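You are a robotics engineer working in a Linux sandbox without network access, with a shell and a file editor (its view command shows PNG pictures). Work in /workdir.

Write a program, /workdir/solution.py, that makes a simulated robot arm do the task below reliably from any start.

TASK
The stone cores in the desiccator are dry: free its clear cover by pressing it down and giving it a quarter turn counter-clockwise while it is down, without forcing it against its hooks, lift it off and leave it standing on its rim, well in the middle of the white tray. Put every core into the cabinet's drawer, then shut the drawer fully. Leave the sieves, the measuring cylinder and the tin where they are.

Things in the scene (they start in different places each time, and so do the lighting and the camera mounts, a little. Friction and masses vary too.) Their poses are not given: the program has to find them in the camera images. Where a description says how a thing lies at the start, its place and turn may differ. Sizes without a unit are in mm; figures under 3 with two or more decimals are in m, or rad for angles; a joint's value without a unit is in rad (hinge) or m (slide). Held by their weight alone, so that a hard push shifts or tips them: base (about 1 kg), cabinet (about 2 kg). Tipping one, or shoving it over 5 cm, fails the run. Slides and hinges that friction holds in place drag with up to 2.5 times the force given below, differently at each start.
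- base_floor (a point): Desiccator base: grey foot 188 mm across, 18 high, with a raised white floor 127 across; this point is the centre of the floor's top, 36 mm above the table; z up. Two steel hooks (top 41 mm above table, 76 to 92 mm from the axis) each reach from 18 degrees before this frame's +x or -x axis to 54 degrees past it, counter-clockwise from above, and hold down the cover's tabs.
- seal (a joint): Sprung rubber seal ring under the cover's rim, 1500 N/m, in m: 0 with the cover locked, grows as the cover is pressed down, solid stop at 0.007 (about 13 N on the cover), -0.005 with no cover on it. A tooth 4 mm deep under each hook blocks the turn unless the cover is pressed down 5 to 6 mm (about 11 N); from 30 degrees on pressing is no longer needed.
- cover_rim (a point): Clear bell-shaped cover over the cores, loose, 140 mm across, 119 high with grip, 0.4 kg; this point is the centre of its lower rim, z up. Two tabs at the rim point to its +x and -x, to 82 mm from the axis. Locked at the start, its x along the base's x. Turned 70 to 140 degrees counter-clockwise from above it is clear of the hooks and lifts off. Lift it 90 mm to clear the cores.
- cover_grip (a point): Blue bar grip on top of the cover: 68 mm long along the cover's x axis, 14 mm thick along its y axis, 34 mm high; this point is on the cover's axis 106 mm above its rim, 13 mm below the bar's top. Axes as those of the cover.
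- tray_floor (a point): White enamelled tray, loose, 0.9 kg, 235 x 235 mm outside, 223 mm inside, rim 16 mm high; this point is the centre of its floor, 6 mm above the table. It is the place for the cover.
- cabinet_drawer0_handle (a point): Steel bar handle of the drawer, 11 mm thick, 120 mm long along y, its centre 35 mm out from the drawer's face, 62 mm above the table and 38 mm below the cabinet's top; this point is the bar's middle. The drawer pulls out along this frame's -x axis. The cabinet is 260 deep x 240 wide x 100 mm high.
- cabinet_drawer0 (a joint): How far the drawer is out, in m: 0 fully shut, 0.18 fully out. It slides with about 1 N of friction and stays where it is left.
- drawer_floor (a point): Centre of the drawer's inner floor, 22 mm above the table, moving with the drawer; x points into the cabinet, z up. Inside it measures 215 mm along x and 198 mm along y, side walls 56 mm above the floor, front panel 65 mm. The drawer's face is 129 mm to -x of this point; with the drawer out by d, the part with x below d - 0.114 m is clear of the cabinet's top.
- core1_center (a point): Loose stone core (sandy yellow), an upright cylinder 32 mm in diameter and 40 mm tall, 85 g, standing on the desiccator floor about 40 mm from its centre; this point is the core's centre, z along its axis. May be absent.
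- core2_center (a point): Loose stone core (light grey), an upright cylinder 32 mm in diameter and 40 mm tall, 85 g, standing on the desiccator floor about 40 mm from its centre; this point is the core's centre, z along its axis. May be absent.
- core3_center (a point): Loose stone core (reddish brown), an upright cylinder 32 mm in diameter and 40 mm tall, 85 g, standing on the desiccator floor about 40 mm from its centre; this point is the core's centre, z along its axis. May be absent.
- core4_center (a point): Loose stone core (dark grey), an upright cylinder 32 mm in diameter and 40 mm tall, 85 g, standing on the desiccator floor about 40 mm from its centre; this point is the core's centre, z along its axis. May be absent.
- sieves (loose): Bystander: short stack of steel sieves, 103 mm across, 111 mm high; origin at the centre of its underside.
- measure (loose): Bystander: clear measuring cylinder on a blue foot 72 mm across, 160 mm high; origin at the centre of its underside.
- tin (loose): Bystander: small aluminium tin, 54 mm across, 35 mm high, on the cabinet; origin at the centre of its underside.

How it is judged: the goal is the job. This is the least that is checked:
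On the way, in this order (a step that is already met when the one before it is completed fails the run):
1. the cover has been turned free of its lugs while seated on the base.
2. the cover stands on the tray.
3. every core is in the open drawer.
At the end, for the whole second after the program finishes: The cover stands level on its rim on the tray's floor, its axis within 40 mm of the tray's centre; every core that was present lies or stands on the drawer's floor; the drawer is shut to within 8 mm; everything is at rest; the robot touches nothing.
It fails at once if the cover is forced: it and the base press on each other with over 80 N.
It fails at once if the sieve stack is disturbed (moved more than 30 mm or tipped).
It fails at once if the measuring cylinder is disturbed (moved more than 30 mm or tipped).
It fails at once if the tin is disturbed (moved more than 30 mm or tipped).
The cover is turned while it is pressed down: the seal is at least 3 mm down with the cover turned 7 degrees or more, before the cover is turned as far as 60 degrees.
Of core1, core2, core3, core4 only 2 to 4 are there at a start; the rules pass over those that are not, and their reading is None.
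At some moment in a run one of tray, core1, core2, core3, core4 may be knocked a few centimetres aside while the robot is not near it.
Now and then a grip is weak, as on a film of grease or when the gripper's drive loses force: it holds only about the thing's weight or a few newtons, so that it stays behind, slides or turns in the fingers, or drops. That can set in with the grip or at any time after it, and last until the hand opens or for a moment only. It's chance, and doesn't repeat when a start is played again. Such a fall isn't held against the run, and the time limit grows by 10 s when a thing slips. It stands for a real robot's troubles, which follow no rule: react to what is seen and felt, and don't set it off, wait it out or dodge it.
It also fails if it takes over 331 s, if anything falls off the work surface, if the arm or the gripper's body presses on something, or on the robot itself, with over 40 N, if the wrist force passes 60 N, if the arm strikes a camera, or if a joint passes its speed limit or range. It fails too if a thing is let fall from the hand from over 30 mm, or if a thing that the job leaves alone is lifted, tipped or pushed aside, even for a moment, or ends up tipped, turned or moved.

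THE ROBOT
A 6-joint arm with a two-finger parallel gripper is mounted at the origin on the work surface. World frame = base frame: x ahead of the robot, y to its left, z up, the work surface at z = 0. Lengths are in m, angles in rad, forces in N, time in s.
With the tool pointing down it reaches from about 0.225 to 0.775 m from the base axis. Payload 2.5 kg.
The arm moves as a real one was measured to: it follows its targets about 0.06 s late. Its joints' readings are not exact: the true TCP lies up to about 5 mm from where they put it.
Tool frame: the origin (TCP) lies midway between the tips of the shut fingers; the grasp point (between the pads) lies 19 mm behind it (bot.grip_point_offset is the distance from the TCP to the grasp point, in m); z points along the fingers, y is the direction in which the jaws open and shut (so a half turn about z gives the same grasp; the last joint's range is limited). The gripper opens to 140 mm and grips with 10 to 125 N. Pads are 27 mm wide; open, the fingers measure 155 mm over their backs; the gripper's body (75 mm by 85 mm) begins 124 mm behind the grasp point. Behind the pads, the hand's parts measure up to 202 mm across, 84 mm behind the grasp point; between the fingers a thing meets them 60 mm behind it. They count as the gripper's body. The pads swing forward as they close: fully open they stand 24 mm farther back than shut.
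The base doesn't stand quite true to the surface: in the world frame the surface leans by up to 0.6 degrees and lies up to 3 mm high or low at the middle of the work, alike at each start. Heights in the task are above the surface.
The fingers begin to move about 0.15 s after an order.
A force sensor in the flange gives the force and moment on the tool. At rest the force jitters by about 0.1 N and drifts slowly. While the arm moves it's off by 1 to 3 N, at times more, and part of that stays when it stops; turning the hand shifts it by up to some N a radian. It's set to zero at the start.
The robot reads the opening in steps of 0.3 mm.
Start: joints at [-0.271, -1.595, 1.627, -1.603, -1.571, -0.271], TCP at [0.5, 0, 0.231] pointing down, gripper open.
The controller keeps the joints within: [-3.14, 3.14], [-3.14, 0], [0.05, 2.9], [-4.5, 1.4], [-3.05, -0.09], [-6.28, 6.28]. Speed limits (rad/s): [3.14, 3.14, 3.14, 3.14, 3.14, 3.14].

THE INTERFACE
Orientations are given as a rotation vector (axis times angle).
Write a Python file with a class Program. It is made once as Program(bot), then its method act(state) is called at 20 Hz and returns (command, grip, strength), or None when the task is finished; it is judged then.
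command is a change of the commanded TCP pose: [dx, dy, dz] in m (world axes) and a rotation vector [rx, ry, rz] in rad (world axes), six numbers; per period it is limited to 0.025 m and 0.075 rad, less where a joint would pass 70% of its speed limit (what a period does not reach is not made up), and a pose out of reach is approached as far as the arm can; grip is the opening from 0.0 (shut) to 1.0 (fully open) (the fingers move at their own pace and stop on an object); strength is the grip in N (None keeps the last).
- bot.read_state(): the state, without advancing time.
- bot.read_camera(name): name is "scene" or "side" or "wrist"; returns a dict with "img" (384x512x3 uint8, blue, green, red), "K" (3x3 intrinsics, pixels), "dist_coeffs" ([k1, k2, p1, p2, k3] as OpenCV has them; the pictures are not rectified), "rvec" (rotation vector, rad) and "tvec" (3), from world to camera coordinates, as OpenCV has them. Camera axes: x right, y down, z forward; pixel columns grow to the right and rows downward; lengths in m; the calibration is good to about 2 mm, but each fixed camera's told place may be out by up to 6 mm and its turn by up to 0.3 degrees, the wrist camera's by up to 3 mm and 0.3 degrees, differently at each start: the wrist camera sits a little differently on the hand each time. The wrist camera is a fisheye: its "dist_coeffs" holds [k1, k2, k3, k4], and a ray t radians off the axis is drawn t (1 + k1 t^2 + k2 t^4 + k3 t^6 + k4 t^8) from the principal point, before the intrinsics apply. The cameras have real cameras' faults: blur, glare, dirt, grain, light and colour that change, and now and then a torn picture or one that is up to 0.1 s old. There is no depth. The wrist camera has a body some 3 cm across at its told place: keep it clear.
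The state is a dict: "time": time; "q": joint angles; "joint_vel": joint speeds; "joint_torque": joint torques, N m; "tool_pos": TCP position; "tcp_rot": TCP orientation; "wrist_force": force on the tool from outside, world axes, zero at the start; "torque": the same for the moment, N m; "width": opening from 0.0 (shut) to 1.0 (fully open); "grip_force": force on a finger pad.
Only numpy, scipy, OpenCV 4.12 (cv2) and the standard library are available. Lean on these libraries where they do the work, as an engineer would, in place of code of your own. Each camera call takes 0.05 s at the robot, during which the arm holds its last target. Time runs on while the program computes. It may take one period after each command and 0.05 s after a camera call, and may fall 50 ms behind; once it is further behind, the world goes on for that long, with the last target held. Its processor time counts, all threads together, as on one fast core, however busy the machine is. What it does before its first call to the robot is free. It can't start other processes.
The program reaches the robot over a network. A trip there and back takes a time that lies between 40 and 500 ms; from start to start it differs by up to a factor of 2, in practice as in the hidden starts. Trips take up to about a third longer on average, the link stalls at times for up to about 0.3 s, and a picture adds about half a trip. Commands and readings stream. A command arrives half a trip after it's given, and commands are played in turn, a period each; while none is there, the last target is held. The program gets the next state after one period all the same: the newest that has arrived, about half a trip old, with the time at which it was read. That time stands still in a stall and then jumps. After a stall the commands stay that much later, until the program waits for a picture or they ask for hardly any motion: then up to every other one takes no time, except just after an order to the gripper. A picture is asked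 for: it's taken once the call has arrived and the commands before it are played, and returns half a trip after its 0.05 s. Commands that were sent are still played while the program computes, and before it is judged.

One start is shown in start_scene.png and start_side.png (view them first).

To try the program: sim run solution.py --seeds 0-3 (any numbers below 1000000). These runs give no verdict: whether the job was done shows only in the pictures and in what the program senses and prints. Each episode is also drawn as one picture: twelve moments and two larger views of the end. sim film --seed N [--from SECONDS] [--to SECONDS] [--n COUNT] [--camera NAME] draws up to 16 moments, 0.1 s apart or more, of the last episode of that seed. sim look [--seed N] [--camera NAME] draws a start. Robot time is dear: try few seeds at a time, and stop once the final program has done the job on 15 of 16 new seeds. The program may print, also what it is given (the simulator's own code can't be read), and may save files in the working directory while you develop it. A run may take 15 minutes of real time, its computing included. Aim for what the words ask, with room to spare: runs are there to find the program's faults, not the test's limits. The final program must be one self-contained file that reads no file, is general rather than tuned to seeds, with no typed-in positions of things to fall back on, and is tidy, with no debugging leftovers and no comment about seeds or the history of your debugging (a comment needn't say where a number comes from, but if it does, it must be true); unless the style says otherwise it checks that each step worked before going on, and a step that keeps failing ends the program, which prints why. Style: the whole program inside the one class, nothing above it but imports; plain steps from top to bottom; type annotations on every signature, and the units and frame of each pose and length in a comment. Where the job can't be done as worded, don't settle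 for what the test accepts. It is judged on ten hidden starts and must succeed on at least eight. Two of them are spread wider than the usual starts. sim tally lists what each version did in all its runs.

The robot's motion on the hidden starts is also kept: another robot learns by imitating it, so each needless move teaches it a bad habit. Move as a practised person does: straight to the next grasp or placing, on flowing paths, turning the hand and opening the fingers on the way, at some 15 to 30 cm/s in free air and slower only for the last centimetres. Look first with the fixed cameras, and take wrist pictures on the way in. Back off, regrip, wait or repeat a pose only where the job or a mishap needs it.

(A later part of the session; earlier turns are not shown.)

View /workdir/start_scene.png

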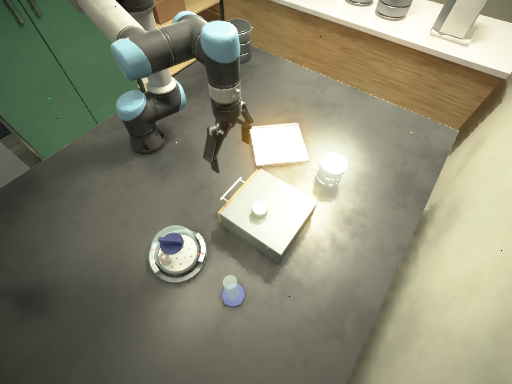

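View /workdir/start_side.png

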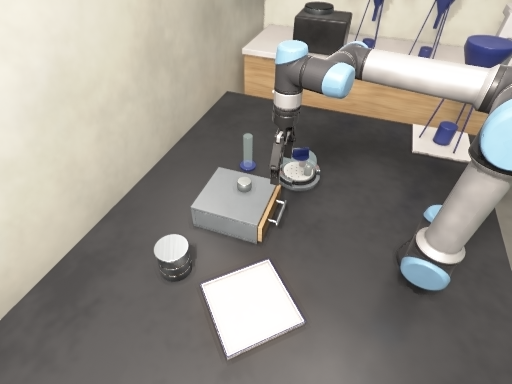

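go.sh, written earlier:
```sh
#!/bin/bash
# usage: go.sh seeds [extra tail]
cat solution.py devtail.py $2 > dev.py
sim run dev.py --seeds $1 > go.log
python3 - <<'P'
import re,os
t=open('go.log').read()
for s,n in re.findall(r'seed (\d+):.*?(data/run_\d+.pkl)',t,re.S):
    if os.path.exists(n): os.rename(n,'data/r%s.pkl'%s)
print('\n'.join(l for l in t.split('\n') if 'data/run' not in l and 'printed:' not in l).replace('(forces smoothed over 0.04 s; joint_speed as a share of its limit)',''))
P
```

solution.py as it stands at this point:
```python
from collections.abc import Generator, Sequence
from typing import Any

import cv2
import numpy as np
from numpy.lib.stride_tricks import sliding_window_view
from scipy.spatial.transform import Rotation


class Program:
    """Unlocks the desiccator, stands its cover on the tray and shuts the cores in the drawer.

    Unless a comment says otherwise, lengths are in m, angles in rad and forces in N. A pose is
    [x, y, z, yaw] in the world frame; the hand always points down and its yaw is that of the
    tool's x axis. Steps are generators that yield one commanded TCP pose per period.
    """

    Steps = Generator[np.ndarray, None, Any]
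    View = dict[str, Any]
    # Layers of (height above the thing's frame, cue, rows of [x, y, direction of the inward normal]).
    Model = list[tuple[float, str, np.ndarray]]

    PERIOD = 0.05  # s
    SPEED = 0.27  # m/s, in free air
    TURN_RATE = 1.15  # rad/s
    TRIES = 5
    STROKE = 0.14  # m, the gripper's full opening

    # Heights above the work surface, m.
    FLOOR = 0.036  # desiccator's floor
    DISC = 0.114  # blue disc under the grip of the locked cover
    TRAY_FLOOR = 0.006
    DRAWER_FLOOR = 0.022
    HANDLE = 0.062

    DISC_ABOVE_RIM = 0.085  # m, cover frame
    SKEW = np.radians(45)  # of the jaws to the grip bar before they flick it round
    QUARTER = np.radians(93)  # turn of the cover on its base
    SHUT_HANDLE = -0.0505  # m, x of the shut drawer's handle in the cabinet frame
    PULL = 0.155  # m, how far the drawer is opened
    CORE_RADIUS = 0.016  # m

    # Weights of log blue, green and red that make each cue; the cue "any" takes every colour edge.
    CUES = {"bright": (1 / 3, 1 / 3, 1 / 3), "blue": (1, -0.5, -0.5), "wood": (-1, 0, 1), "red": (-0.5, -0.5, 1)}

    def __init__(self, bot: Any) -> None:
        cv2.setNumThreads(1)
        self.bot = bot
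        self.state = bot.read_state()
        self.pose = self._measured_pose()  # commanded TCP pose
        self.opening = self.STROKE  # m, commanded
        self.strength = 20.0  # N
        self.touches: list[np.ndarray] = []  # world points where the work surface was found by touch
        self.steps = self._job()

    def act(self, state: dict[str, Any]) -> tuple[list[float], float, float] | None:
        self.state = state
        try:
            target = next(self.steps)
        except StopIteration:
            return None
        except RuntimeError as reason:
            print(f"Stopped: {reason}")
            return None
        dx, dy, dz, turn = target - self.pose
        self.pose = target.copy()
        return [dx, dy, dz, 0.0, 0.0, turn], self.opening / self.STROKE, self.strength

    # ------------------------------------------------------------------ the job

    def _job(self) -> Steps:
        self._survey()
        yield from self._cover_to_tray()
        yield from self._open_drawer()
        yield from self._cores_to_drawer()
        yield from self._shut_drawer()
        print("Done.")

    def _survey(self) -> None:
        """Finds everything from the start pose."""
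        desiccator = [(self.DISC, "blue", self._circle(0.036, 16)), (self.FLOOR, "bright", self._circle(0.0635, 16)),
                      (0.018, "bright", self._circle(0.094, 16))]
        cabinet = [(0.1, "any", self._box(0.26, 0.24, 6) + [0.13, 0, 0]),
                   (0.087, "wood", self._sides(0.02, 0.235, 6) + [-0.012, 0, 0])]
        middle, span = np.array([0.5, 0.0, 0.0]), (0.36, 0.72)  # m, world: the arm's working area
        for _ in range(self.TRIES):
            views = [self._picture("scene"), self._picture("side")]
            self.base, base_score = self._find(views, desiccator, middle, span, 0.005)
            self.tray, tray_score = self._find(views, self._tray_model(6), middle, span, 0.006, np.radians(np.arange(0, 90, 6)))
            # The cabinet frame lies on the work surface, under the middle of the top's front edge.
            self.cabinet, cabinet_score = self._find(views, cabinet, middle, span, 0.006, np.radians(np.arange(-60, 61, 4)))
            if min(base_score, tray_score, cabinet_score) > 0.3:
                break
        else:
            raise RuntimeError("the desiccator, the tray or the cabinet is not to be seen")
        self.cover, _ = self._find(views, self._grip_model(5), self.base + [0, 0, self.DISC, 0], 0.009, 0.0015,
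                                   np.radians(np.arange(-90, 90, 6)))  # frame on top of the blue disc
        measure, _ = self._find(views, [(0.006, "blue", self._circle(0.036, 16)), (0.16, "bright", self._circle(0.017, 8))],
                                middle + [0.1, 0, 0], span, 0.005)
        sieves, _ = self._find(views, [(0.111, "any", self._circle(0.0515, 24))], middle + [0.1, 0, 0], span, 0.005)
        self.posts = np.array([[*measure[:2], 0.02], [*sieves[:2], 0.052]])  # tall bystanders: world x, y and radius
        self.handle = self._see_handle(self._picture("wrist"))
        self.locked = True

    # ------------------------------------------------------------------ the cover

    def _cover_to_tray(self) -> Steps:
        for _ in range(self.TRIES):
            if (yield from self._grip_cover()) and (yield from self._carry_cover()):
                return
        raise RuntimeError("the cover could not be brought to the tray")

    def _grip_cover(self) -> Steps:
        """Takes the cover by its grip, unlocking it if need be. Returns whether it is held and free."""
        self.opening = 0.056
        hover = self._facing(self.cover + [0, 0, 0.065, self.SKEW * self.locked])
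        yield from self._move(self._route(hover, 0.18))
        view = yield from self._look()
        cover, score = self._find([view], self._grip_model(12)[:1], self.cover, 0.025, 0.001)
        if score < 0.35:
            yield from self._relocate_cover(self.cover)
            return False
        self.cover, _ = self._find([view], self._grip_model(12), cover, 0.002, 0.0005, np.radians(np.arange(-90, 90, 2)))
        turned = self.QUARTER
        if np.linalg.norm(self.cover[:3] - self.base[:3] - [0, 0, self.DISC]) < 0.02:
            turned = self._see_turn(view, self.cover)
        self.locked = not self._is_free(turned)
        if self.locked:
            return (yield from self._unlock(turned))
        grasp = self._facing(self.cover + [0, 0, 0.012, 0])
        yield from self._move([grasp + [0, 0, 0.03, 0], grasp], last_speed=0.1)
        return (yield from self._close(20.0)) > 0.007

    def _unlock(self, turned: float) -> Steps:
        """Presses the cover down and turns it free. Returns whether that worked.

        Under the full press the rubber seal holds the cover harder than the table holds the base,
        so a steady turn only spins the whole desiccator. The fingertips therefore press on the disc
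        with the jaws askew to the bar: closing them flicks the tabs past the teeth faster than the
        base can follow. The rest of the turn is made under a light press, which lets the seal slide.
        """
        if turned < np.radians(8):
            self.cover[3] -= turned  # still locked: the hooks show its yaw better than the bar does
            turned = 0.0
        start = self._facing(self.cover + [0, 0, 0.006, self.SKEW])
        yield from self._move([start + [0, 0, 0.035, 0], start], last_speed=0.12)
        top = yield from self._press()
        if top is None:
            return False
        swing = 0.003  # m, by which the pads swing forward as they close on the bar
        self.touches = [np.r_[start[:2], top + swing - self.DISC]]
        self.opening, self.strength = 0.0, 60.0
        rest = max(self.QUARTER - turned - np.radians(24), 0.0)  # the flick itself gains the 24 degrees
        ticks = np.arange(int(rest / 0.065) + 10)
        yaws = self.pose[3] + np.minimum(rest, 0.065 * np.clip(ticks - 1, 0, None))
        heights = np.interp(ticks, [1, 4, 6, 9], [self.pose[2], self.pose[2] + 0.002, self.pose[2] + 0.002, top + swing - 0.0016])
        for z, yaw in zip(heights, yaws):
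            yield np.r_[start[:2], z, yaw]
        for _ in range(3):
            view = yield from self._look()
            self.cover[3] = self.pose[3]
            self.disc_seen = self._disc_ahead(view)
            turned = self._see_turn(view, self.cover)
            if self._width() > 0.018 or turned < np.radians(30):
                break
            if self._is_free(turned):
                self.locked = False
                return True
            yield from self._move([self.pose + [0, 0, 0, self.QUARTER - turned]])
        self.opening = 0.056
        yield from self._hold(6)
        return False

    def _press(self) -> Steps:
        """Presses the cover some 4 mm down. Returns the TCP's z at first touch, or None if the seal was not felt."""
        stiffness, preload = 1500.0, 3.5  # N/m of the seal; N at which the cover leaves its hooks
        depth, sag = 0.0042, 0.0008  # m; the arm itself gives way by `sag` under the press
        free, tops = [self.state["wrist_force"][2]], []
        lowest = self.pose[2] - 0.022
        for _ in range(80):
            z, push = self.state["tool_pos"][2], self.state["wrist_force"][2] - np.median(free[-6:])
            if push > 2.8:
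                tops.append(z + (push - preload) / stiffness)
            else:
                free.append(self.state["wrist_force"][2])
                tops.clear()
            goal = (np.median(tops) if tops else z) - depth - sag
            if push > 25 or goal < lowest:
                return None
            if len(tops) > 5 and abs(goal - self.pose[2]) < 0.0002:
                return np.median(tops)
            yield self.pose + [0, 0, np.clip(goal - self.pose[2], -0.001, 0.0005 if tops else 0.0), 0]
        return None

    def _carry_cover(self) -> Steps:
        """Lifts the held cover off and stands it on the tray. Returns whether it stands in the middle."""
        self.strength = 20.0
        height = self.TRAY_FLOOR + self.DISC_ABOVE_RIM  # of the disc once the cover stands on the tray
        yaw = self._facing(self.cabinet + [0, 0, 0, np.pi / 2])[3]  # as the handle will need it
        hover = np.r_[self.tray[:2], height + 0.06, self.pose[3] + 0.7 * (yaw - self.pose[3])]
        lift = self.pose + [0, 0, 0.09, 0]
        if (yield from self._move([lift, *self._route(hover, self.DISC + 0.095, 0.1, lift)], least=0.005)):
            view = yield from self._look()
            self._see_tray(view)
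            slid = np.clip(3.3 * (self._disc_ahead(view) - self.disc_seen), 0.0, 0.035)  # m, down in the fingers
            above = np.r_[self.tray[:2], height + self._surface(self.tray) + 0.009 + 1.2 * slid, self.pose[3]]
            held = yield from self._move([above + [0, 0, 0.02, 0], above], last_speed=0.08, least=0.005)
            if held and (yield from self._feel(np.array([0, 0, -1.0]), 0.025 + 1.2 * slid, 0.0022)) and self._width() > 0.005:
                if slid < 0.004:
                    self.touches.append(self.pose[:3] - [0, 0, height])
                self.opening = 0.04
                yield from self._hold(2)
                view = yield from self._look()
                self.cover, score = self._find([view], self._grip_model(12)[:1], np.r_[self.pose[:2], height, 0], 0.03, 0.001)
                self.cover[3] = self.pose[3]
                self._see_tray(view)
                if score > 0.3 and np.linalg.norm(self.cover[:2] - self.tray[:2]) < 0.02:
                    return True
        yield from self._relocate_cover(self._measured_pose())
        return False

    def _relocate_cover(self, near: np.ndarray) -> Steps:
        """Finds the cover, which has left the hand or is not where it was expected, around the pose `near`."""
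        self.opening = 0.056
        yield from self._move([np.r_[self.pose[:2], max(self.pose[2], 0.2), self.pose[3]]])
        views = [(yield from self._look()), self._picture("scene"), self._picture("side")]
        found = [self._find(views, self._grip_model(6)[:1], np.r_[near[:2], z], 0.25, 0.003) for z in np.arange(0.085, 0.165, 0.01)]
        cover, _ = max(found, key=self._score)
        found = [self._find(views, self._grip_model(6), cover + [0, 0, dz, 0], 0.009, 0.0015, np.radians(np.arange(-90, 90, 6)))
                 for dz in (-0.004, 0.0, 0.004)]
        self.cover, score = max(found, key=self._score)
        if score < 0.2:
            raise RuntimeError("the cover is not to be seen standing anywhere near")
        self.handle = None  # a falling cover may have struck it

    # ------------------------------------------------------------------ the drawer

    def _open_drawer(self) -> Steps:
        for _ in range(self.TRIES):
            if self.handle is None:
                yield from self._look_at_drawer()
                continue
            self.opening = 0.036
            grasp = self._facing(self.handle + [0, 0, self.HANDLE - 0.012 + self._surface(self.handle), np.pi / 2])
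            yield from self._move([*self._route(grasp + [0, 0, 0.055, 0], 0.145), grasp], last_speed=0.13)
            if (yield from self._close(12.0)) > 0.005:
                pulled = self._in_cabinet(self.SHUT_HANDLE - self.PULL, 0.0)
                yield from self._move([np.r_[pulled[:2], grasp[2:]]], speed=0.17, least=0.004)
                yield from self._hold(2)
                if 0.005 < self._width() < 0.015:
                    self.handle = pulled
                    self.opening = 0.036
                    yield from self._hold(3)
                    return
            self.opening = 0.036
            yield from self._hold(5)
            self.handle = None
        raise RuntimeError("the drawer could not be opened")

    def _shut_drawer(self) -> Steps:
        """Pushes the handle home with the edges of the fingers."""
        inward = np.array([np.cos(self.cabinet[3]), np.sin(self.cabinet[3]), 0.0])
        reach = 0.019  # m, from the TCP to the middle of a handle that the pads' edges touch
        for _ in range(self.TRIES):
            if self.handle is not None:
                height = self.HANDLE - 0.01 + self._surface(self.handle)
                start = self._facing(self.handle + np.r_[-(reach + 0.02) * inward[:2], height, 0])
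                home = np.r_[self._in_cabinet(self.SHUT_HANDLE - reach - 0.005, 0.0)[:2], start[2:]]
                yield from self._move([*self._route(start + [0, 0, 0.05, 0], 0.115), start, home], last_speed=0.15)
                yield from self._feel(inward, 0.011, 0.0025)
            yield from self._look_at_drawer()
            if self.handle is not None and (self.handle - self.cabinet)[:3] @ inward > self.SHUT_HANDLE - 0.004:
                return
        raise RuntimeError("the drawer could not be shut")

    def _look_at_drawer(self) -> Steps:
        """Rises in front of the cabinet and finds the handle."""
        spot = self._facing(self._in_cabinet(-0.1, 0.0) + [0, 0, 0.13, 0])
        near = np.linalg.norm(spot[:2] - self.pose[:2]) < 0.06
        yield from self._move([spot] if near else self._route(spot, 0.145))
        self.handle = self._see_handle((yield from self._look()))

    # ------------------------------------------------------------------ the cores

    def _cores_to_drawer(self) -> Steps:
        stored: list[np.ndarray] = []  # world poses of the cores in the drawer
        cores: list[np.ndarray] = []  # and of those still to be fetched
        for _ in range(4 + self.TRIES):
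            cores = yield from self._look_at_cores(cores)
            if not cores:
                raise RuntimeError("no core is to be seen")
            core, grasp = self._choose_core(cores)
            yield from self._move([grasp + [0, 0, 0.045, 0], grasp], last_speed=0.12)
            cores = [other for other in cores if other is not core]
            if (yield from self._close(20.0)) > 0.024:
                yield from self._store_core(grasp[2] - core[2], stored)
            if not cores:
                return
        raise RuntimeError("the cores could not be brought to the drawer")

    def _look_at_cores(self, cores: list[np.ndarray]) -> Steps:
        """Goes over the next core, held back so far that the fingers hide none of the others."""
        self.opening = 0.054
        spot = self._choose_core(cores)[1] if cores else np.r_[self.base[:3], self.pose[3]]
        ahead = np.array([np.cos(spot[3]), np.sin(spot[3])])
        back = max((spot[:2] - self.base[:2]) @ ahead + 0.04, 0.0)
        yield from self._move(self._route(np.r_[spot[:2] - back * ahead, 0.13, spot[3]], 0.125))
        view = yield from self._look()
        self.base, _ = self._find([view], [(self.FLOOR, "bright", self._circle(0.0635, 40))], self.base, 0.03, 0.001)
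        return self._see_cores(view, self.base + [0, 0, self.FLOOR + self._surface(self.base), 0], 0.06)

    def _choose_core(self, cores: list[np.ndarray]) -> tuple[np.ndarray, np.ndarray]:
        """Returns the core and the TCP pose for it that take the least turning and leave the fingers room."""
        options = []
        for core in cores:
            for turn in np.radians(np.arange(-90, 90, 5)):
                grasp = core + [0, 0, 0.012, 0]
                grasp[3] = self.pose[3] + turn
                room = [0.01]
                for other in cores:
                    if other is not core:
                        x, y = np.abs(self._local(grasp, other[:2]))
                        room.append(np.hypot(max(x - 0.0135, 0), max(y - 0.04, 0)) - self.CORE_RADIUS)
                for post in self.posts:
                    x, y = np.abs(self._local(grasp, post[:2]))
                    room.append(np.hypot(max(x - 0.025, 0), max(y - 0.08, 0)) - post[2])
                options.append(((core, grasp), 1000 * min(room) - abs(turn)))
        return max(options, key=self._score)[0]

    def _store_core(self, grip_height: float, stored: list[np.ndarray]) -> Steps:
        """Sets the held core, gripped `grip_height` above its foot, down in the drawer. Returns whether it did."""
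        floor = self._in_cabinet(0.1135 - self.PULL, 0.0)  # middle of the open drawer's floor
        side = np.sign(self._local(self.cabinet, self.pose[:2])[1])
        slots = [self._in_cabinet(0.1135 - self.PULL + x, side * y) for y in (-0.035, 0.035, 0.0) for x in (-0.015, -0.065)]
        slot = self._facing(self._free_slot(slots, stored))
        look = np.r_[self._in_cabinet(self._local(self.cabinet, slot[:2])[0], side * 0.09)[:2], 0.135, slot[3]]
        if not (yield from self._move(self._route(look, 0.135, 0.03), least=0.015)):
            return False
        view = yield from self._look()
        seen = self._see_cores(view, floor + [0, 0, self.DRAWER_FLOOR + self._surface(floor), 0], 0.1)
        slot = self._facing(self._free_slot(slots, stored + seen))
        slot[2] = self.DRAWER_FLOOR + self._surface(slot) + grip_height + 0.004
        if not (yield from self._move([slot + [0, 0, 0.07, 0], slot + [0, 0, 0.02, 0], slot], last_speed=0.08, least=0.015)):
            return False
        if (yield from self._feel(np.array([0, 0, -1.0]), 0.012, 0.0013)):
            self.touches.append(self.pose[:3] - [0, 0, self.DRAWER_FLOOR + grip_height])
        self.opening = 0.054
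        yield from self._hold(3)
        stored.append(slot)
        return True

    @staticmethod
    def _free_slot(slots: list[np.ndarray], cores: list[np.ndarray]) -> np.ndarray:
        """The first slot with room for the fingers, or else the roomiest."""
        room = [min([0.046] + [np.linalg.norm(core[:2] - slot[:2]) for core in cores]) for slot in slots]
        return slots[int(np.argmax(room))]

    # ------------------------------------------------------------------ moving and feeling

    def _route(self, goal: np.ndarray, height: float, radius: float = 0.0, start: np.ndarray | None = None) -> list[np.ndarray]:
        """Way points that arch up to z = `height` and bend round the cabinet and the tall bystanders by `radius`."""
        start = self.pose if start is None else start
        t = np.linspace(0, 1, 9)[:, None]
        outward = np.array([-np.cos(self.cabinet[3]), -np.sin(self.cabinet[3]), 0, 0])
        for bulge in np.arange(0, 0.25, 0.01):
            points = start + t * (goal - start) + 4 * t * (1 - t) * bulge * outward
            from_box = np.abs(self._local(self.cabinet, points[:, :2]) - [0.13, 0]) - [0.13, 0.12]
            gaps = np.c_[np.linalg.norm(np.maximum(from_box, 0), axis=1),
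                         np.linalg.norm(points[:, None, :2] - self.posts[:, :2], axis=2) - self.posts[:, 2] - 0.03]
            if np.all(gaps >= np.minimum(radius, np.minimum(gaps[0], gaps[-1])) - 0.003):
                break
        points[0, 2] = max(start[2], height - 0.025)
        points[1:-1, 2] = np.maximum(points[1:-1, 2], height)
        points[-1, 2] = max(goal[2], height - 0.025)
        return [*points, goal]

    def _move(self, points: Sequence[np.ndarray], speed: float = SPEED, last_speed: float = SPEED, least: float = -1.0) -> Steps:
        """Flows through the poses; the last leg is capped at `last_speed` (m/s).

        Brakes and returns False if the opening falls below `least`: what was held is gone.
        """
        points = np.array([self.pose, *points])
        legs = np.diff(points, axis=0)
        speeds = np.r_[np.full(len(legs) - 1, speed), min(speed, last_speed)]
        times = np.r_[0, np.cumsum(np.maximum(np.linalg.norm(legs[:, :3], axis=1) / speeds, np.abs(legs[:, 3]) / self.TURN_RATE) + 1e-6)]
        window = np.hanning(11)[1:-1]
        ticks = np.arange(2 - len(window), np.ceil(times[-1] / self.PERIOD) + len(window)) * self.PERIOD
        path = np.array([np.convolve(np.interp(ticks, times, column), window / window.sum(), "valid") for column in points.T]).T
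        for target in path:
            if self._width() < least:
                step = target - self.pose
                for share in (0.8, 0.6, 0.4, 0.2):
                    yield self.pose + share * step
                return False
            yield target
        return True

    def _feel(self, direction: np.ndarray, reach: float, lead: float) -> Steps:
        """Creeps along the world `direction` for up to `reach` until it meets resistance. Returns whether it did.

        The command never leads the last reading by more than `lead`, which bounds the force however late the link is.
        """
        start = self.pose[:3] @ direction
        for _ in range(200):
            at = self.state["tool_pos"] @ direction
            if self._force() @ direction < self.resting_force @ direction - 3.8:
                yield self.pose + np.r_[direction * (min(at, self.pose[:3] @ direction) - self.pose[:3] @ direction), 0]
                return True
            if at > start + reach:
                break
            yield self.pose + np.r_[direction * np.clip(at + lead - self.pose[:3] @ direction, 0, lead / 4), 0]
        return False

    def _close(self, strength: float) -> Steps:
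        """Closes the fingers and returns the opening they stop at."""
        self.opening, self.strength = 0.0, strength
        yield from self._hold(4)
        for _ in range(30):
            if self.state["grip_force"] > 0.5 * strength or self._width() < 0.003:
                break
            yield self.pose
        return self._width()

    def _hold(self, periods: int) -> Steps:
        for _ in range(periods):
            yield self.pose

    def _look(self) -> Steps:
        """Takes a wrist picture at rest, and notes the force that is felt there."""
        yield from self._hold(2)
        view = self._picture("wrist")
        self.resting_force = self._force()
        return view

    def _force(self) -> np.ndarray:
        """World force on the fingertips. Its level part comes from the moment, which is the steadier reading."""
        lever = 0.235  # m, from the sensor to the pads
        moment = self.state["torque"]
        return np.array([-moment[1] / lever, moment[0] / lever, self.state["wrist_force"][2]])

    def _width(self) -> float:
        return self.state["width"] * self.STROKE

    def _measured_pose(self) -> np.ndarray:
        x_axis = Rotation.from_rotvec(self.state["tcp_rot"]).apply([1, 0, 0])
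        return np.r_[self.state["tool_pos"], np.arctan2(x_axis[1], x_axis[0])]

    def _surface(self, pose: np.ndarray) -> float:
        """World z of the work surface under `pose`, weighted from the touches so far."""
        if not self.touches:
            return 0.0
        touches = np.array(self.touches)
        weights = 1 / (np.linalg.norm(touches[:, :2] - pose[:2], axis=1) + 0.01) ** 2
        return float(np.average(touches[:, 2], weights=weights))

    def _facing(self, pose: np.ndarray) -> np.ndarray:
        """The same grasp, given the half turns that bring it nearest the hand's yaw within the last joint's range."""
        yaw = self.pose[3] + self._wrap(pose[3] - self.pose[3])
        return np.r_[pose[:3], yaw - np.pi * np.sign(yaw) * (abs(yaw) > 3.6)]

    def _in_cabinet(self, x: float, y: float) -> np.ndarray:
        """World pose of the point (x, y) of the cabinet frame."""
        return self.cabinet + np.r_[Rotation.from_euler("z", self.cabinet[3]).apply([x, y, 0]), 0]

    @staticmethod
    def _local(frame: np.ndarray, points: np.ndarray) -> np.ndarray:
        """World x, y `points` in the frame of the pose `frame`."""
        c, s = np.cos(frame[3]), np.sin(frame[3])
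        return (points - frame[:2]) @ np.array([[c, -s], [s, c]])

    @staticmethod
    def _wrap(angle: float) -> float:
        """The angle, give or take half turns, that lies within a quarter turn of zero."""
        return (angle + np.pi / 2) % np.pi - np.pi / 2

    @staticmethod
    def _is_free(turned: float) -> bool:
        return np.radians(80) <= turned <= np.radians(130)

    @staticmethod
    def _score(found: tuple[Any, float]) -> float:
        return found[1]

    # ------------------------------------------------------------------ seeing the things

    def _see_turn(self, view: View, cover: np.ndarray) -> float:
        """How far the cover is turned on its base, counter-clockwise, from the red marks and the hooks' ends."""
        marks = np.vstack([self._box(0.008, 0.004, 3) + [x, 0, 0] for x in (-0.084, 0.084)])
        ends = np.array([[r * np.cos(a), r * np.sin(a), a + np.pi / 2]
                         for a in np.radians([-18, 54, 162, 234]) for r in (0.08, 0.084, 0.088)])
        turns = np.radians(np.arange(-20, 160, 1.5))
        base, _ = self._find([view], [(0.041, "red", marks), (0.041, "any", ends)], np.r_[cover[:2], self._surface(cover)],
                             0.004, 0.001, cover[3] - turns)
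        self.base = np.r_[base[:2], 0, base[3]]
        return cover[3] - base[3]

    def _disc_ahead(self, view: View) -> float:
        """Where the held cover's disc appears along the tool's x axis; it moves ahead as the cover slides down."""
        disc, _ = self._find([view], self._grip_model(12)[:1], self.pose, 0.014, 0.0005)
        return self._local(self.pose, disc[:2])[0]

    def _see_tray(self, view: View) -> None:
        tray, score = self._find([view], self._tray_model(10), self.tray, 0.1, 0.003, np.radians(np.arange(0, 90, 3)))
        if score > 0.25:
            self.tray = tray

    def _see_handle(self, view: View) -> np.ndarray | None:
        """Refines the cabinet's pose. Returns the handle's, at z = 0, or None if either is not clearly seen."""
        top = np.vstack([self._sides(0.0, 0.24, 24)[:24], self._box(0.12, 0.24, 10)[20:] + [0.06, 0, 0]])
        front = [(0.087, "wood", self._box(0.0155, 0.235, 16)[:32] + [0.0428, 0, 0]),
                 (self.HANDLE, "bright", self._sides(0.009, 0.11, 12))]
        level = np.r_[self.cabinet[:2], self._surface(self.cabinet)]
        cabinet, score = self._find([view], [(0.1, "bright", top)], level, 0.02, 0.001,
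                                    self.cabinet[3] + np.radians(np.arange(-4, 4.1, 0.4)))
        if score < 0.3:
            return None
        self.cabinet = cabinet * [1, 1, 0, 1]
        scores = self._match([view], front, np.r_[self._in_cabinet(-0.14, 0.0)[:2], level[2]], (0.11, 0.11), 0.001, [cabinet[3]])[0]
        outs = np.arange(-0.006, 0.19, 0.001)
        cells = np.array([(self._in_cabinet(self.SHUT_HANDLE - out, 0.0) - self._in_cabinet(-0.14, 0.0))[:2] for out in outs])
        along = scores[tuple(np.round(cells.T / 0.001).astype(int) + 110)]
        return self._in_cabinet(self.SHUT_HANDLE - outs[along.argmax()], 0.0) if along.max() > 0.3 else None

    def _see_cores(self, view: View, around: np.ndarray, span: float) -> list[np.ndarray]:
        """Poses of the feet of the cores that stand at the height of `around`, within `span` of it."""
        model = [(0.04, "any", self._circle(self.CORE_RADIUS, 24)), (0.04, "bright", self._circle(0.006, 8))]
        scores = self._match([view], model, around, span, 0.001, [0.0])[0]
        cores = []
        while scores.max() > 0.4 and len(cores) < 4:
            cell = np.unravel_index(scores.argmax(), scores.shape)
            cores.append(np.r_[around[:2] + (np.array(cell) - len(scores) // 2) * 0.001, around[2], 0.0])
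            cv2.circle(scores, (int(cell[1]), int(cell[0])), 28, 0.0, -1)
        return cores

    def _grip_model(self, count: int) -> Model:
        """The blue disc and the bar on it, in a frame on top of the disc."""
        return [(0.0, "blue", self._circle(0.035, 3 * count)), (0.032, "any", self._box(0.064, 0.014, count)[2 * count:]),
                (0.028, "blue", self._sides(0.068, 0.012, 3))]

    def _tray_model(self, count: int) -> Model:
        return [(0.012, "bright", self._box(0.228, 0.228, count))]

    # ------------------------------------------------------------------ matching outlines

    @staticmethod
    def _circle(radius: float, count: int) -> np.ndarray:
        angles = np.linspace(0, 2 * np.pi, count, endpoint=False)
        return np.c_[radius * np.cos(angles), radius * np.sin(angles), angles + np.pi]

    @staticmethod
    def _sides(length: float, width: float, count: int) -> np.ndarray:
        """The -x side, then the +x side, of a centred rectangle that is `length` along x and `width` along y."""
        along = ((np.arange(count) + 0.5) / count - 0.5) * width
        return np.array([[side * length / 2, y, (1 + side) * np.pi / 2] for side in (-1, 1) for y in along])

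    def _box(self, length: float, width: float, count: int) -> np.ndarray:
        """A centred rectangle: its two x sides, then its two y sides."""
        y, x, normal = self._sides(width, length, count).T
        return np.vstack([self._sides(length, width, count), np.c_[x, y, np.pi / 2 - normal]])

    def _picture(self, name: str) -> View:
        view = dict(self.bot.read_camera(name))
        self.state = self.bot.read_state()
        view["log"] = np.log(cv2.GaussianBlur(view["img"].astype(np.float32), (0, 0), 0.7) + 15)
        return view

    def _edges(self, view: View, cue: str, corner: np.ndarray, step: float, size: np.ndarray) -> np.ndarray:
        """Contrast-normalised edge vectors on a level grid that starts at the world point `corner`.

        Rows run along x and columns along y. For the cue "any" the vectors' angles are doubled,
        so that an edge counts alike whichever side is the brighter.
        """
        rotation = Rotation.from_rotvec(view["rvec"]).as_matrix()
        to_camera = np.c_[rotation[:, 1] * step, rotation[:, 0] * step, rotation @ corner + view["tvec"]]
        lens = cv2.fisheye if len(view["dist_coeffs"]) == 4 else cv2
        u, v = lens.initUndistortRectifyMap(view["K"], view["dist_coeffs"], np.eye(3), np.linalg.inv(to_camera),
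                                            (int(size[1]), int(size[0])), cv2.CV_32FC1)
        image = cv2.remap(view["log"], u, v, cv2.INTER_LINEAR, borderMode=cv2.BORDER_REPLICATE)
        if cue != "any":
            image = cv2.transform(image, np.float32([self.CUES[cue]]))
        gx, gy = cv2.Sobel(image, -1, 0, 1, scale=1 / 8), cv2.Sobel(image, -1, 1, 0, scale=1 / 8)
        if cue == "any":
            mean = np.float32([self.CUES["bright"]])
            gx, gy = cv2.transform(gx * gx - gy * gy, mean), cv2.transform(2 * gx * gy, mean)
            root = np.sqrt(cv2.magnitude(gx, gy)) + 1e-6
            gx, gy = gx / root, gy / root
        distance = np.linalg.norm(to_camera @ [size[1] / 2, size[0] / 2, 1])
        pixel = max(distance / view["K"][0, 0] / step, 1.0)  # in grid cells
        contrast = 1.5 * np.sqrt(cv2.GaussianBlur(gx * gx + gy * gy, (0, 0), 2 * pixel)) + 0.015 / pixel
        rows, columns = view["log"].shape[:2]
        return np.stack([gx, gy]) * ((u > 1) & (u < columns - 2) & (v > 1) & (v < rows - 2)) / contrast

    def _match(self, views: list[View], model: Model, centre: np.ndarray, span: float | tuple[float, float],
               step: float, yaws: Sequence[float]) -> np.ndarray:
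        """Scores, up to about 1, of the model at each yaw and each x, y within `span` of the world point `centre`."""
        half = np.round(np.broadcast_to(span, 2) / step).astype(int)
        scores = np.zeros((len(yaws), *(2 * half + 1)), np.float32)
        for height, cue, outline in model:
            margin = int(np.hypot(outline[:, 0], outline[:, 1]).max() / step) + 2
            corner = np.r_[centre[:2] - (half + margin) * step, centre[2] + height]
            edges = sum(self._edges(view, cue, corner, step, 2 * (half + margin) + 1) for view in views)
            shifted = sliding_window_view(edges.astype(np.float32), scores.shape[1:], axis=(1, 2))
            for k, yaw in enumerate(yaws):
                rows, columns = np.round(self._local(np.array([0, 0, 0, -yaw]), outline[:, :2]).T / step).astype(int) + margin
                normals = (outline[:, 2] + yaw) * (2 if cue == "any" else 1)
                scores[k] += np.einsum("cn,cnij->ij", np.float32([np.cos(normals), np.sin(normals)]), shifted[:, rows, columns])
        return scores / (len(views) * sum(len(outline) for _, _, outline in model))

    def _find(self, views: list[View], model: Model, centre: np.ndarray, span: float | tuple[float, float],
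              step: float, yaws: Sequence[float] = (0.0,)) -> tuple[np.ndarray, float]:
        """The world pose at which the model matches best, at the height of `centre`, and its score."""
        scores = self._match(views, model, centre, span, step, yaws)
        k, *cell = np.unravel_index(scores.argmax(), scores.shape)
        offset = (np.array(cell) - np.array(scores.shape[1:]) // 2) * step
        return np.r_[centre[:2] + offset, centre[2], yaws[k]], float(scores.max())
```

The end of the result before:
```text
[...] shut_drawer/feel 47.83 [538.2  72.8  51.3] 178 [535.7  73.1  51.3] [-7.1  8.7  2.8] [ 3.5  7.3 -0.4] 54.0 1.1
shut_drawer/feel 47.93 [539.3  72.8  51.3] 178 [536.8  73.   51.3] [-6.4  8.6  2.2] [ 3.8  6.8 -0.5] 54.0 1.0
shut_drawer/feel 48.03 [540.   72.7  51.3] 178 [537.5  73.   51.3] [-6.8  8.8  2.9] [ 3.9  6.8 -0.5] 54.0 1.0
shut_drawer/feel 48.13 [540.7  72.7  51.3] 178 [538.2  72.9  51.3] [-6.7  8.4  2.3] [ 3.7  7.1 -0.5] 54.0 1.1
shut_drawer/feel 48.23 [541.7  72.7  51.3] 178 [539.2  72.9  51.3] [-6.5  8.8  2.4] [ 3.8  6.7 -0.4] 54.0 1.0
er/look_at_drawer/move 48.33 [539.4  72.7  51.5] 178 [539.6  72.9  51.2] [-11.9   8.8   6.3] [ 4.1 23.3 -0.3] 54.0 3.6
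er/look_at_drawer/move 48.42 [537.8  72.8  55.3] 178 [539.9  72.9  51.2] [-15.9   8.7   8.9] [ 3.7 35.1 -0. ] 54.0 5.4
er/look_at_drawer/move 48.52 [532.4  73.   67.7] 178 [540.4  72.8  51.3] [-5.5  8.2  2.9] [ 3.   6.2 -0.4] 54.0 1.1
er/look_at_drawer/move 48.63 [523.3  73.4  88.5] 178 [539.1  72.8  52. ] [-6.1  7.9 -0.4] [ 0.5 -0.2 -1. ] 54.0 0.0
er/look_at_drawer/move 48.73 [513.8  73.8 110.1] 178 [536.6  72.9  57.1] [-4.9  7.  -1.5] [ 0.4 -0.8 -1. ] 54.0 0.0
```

```bash
cd /workdir; cat > ed.py <<'E'
def edit(pairs, f='solution.py'):
    t=open(f).read()
    for a,b in pairs:
        assert t.count(a)==1,(t.count(a),a)
        t=t.replace(a,b)
    open(f,'w').write(t)
E
python3 - <<'E'
from ed import edit
edit([
("hover = self._facing(self.cover + [0, 0, 0.065, self.SKEW * self.locked])","hover = self._facing(self.cover + [0, 0, 0.065, self.SKEW * self.locked], np.clip(self.pose[3], 0.3, np.pi / 2))"),
("grasp = self._facing(self.cover + [0, 0, 0.012, 0])","grasp = self._facing(self.cover + [0, 0, 0.012, 0], self.pose[3])"),
("start = self._facing(self.cover + [0, 0, 0.006, self.SKEW])","start = self._facing(self.cover + [0, 0, 0.004, self.SKEW], self.pose[3])"),
("""        for z, yaw in zip(heights, yaws):
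            yield np.r_[start[:2], z, yaw]
""","""        for tick, z, yaw in zip(ticks, heights, yaws):
            give = 1.5e-5 * (self._force() - self.resting_force)[:2] * (tick > 11)  # once the flick is over
            yield np.r_[self.pose[:2] + give, z, yaw]
"""),
("np.radians(93)","np.radians(96)"),("np.radians(80) <= turned","np.radians(78) <= turned"),
("""        yaw = self._facing(self.cabinet + [0, 0, 0, np.pi / 2])[3]  # as the handle will need it
        hover = np.r_[self.tray[:2], height + 0.06, self.pose[3] + 0.7 * (yaw - self.pose[3])]
""","""        hover = np.r_[self.tray[:2], height + 0.06, self.cabinet[3] + np.pi / 2]  # turned as the handle will need it
"""),
("grasp = self._facing(self.handle + [0, 0, self.HANDLE - 0.012 + self._surface(self.handle), np.pi / 2])","grasp = self.handle + [0, 0, self.HANDLE - 0.012 + self._surface(self.handle), np.pi / 2]"),
("grasp + [0, 0, 0.055, 0], 0.145), grasp]","grasp + [0, 0, 0.055, 0], 0.16), grasp]"),
("start = self._facing(self.handle + np.r_[-(reach + 0.02) * inward[:2], height, 0])","start = self.handle + np.r_[-(reach + 0.02) * inward[:2], height, 0]"),
("self.SHUT_HANDLE - reach - 0.005","self.SHUT_HANDLE - reach - 0.001"),
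("self._feel(inward, 0.011, 0.0025)","self._feel(inward, 0.009, 0.002, 5.5)"),
("spot = self._facing(self._in_cabinet(-0.1, 0.0) + [0, 0, 0.13, 0])","spot = self._in_cabinet(-0.1, 0.0) + [0, 0, 0.13, 0]"),
("self._route(spot, 0.145))","self._route(spot, 0.16))"),
("np.r_[self.base[:3], self.pose[3]]","np.r_[self.base[:3], self.cabinet[3]]"),
("grasp[3] = self.pose[3] + turn","grasp[3] = self.cabinet[3] + turn"),
("slot = self._facing(self._free_slot(slots, stored))","slot = self._free_slot(slots, stored)"),
("slot = self._facing(self._free_slot(slots, stored + seen))","slot = self._free_slot(slots, stored + seen).copy()"),
("radius: float = 0.0,","radius: float = 0.03,"),("self._route(look, 0.135, 0.03)","self._route(look, 0.135)"),
("max(start[2], height - 0.025)","max(start[2], height - 0.02)"),
("lead: float) -> Steps:","lead: float, resistance: float = 3.5) -> Steps:"),("direction - 3.8:","direction - resistance:"),
('''    def _facing(self, pose: np.ndarray) -> np.ndarray:
        """The same grasp, given the half turns that bring it nearest the hand's yaw within the last joint's range."""
        yaw = self.pose[3] + self._wrap(pose[3] - self.pose[3])
        return np.r_[pose[:3], yaw - np.pi * np.sign(yaw) * (abs(yaw) > 3.6)]
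''','''    @staticmethod
    def _facing(pose: np.ndarray, yaw: float) -> np.ndarray:
        """The same grasp, given the half turns that bring it nearest to `yaw`."""
        return np.r_[pose[:3], yaw + (pose[3] - yaw + np.pi / 2) % np.pi - np.pi / 2]
'''),
('''    @staticmethod
    def _wrap(angle: float) -> float:
        """The angle, give or take half turns, that lies within a quarter turn of zero."""
        return (angle + np.pi / 2) % np.pi - np.pi / 2

''',''),
])
E
cat > sum.sh <<'E'
for s in "$@"; do echo "== $s"; python3 rep.py $s | head -${N:-2}; done
E
./go.sh 3-8 | grep -v drawn; N=3 bash sum.sh 3 4 5 6 7 8
```

```text
seed 3: ran (52.84 s, 0.12 s of it while the program computed)
  peaks : {'wrist_N': 28.01, 'joint_speed': 0.43}
    Stopped: the drawer could not be shut
seed 4: ran (41.35 s, 0.07 s of it while the program computed)
  peaks : {'wrist_N': 13.11, 'joint_speed': 0.48}
    Done.
seed 5: ran (40.0 s, 0.12 s of it while the program computed)
  peaks : {'wrist_N': 12.21, 'joint_speed': 0.42}
    Done.
seed 6: ran (46.08 s, 0.12 s of it while the program computed)
  peaks : {'wrist_N': 16.95, 'joint_speed': 0.5}
    Done.
seed 7: ran (54.13 s, 0.12 s of it while the program computed)
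  peaks : {'wrist_N': 12.87, 'joint_speed': 0.42}
    Done.
seed 8: ran (58.88 s, 0.12 s of it while the program computed)
  peaks : {'wrist_N': 18.18, 'joint_speed': 0.55}
    Done.
6 run

== 3
EV 0.7 out 7.0 | 2.9 turn -2 | 6.5 turn 88 | 19.0 cores 4 | 22.9 cores 0 | 28.5 cores 3 | 32.2 cores 1 | 37.7 cores 1 | 41.6 cores 2 | 48.2 out None | 49.0 out None | 49.8 out None | 50.6 out None | 51.4 out None
touch [(458.5, -382.0, -3.4), (371.0, 258.0, 2.2), (514.2, 110.2, -0.4), (464.3, 111.2, -0.6), (512.8, 40.2, -0.7)]
scores survey:0.55 survey:0.60 survey:0.63 survey:0.64 survey:0.69 survey:0.92 see_handle:0.87 grip_cover:0.69 grip_cover:0.60 see_turn:0.44 disc_ahead:0.49 see_turn:0.38 see_tray:0.59 disc_ahead:0.51 carry_cover:0.46 see_tray:0.61 look_at_cores:0.85 look_at_cores:0.79 look_at_cores:0.87 see_handle:0.61 see_handle:0.60 see_handle:0.60 see_handle:0.60 see_handle:0.60
== 4
EV 0.7 out -1.0 | 3.1 turn -1 | 6.6 turn 92 | 19.8 cores 2 | 23.7 cores 0 | 29.2 cores 1 | 32.9 cores 1 | 40.0 out -2.0
touch [(473.5, 460.0, 2.0), (479.0, -249.0, -0.7), (577.0, -60.2, -1.6), (527.0, -59.5, -1.6)]
scores survey:0.54 survey:0.76 survey:0.60 survey:0.55 survey:0.64 survey:0.96 see_handle:0.73 grip_cover:0.71 grip_cover:0.61 see_turn:0.36 disc_ahead:0.59 see_turn:0.49 see_tray:0.52 disc_ahead:0.59 carry_cover:0.54 see_tray:0.49 look_at_cores:0.73 look_at_cores:0.73 see_handle:0.73
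== 5
EV 0.7 out 5.0 | 2.7 turn -2 | 6.3 turn 74 | 7.4 turn 96 | 20.1 cores 2 | 23.6 cores 0 | 28.7 cores 1 | 32.1 cores 1 | 38.6 out 0.0
touch [(381.5, -302.5, -3.4), (482.0, 414.0, 4.3), (556.2, 13.2, -1.1), (506.3, 14.2, -1.1)]
scores survey:0.50 survey:0.76 survey:0.57 survey:0.62 survey:0.66 survey:0.91 see_handle:0.80 grip_cover:0.77 grip_cover:0.63 see_turn:0.49 disc_ahead:0.55 see_turn:0.57 disc_ahead:0.57 see_turn:0.53 see_tray:0.61 disc_ahead:0.58 carry_cover:0.46 see_tray:0.61 look_at_cores:0.91 look_at_cores:0.88 see_handle:0.67
== 6
EV 0.7 out 0.0 | 2.5 turn 4 | 5.8 turn 86 | 18.8 cores 3 | 21.9 cores 0 | 26.2 cores 2 | 29.3 cores 1 | 34.6 cores 1 | 37.7 cores 2 | 44.7 out -1.0
touch [(562.0, 236.5, 0.2), (500.0, -363.0, -1.5), (556.2, -44.9, 1.7), (506.4, -39.7, -1.9), (563.5, 24.7, -1.7)]
scores survey:0.55 survey:0.72 survey:0.65 survey:0.69 survey:0.70 survey:0.94 see_handle:0.72 grip_cover:0.54 grip_cover:0.47 see_turn:0.35 disc_ahead:0.38 see_turn:0.36 see_tray:0.45 disc_ahead:0.45 carry_cover:0.41 see_tray:0.45 look_at_cores:0.63 look_at_cores:0.66 look_at_cores:0.66 see_handle:0.61
== 7
EV 0.8 out 0.0 | 3.0 turn -6 | 6.7 turn 74 | 7.8 turn 94 | 21.2 cores 4 | 24.4 cores 4 | 28.0 cores 0 | 33.3 cores 2 | 37.0 cores 1 | 42.0 cores 1 | 45.5 cores 2 | 52.7 out -1.0
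touch [(534.0, -361.0, -3.6), (500.0, 390.0, 4.1), (539.3, 2.7, -1.3), (489.3, 5.2, -1.7), (535.9, -67.2, -2.3)]
scores survey:0.48 survey:0.75 survey:0.66 survey:0.54 survey:0.62 survey:0.94 see_handle:0.87 grip_cover:0.70 grip_cover:0.55 see_turn:0.34 disc_ahead:0.45 see_turn:0.32 disc_ahead:0.49 see_turn:0.43 see_tray:0.60 disc_ahead:0.59 carry_cover:0.42 see_tray:0.61 look_at_cores:0.82 look_at_cores:0.82 look_at_cores:0.90 look_at_cores:0.86 see_handle:0.62
== 8
EV 0.6 out 7.0 | 2.8 turn -5 | 6.1 turn 92 | 20.0 cores 4 | 23.2 cores 4 | 26.7 cores 0 | 31.7 cores 3 | 35.0 cores 1 | 39.7 cores 2 | 43.2 cores 2 | 47.6 cores 1 | 51.0 cores 3 | 57.5 out -1.0
touch [(377.5, 316.0, 0.5), (464.0, -381.0, -1.6), (495.4, 5.6, -1.5), (445.5, 8.8, -1.9), (499.8, 75.5, -1.5), (449.9, 78.6, -1.6)]
scores survey:0.38 survey:0.50 survey:0.53 survey:0.49 survey:0.66 survey:0.77 see_handle:0.82 grip_cover:0.63 grip_cover:0.52 see_turn:0.39 disc_ahead:0.48 see_turn:0.49 see_tray:0.46 disc_ahead:0.49 carry_cover:0.52 see_tray:0.35 look_at_cores:0.62 look_at_cores:0.61 look_at_cores:0.63 look_at_cores:0.68 look_at_cores:0.65 see_handle:0.60
```

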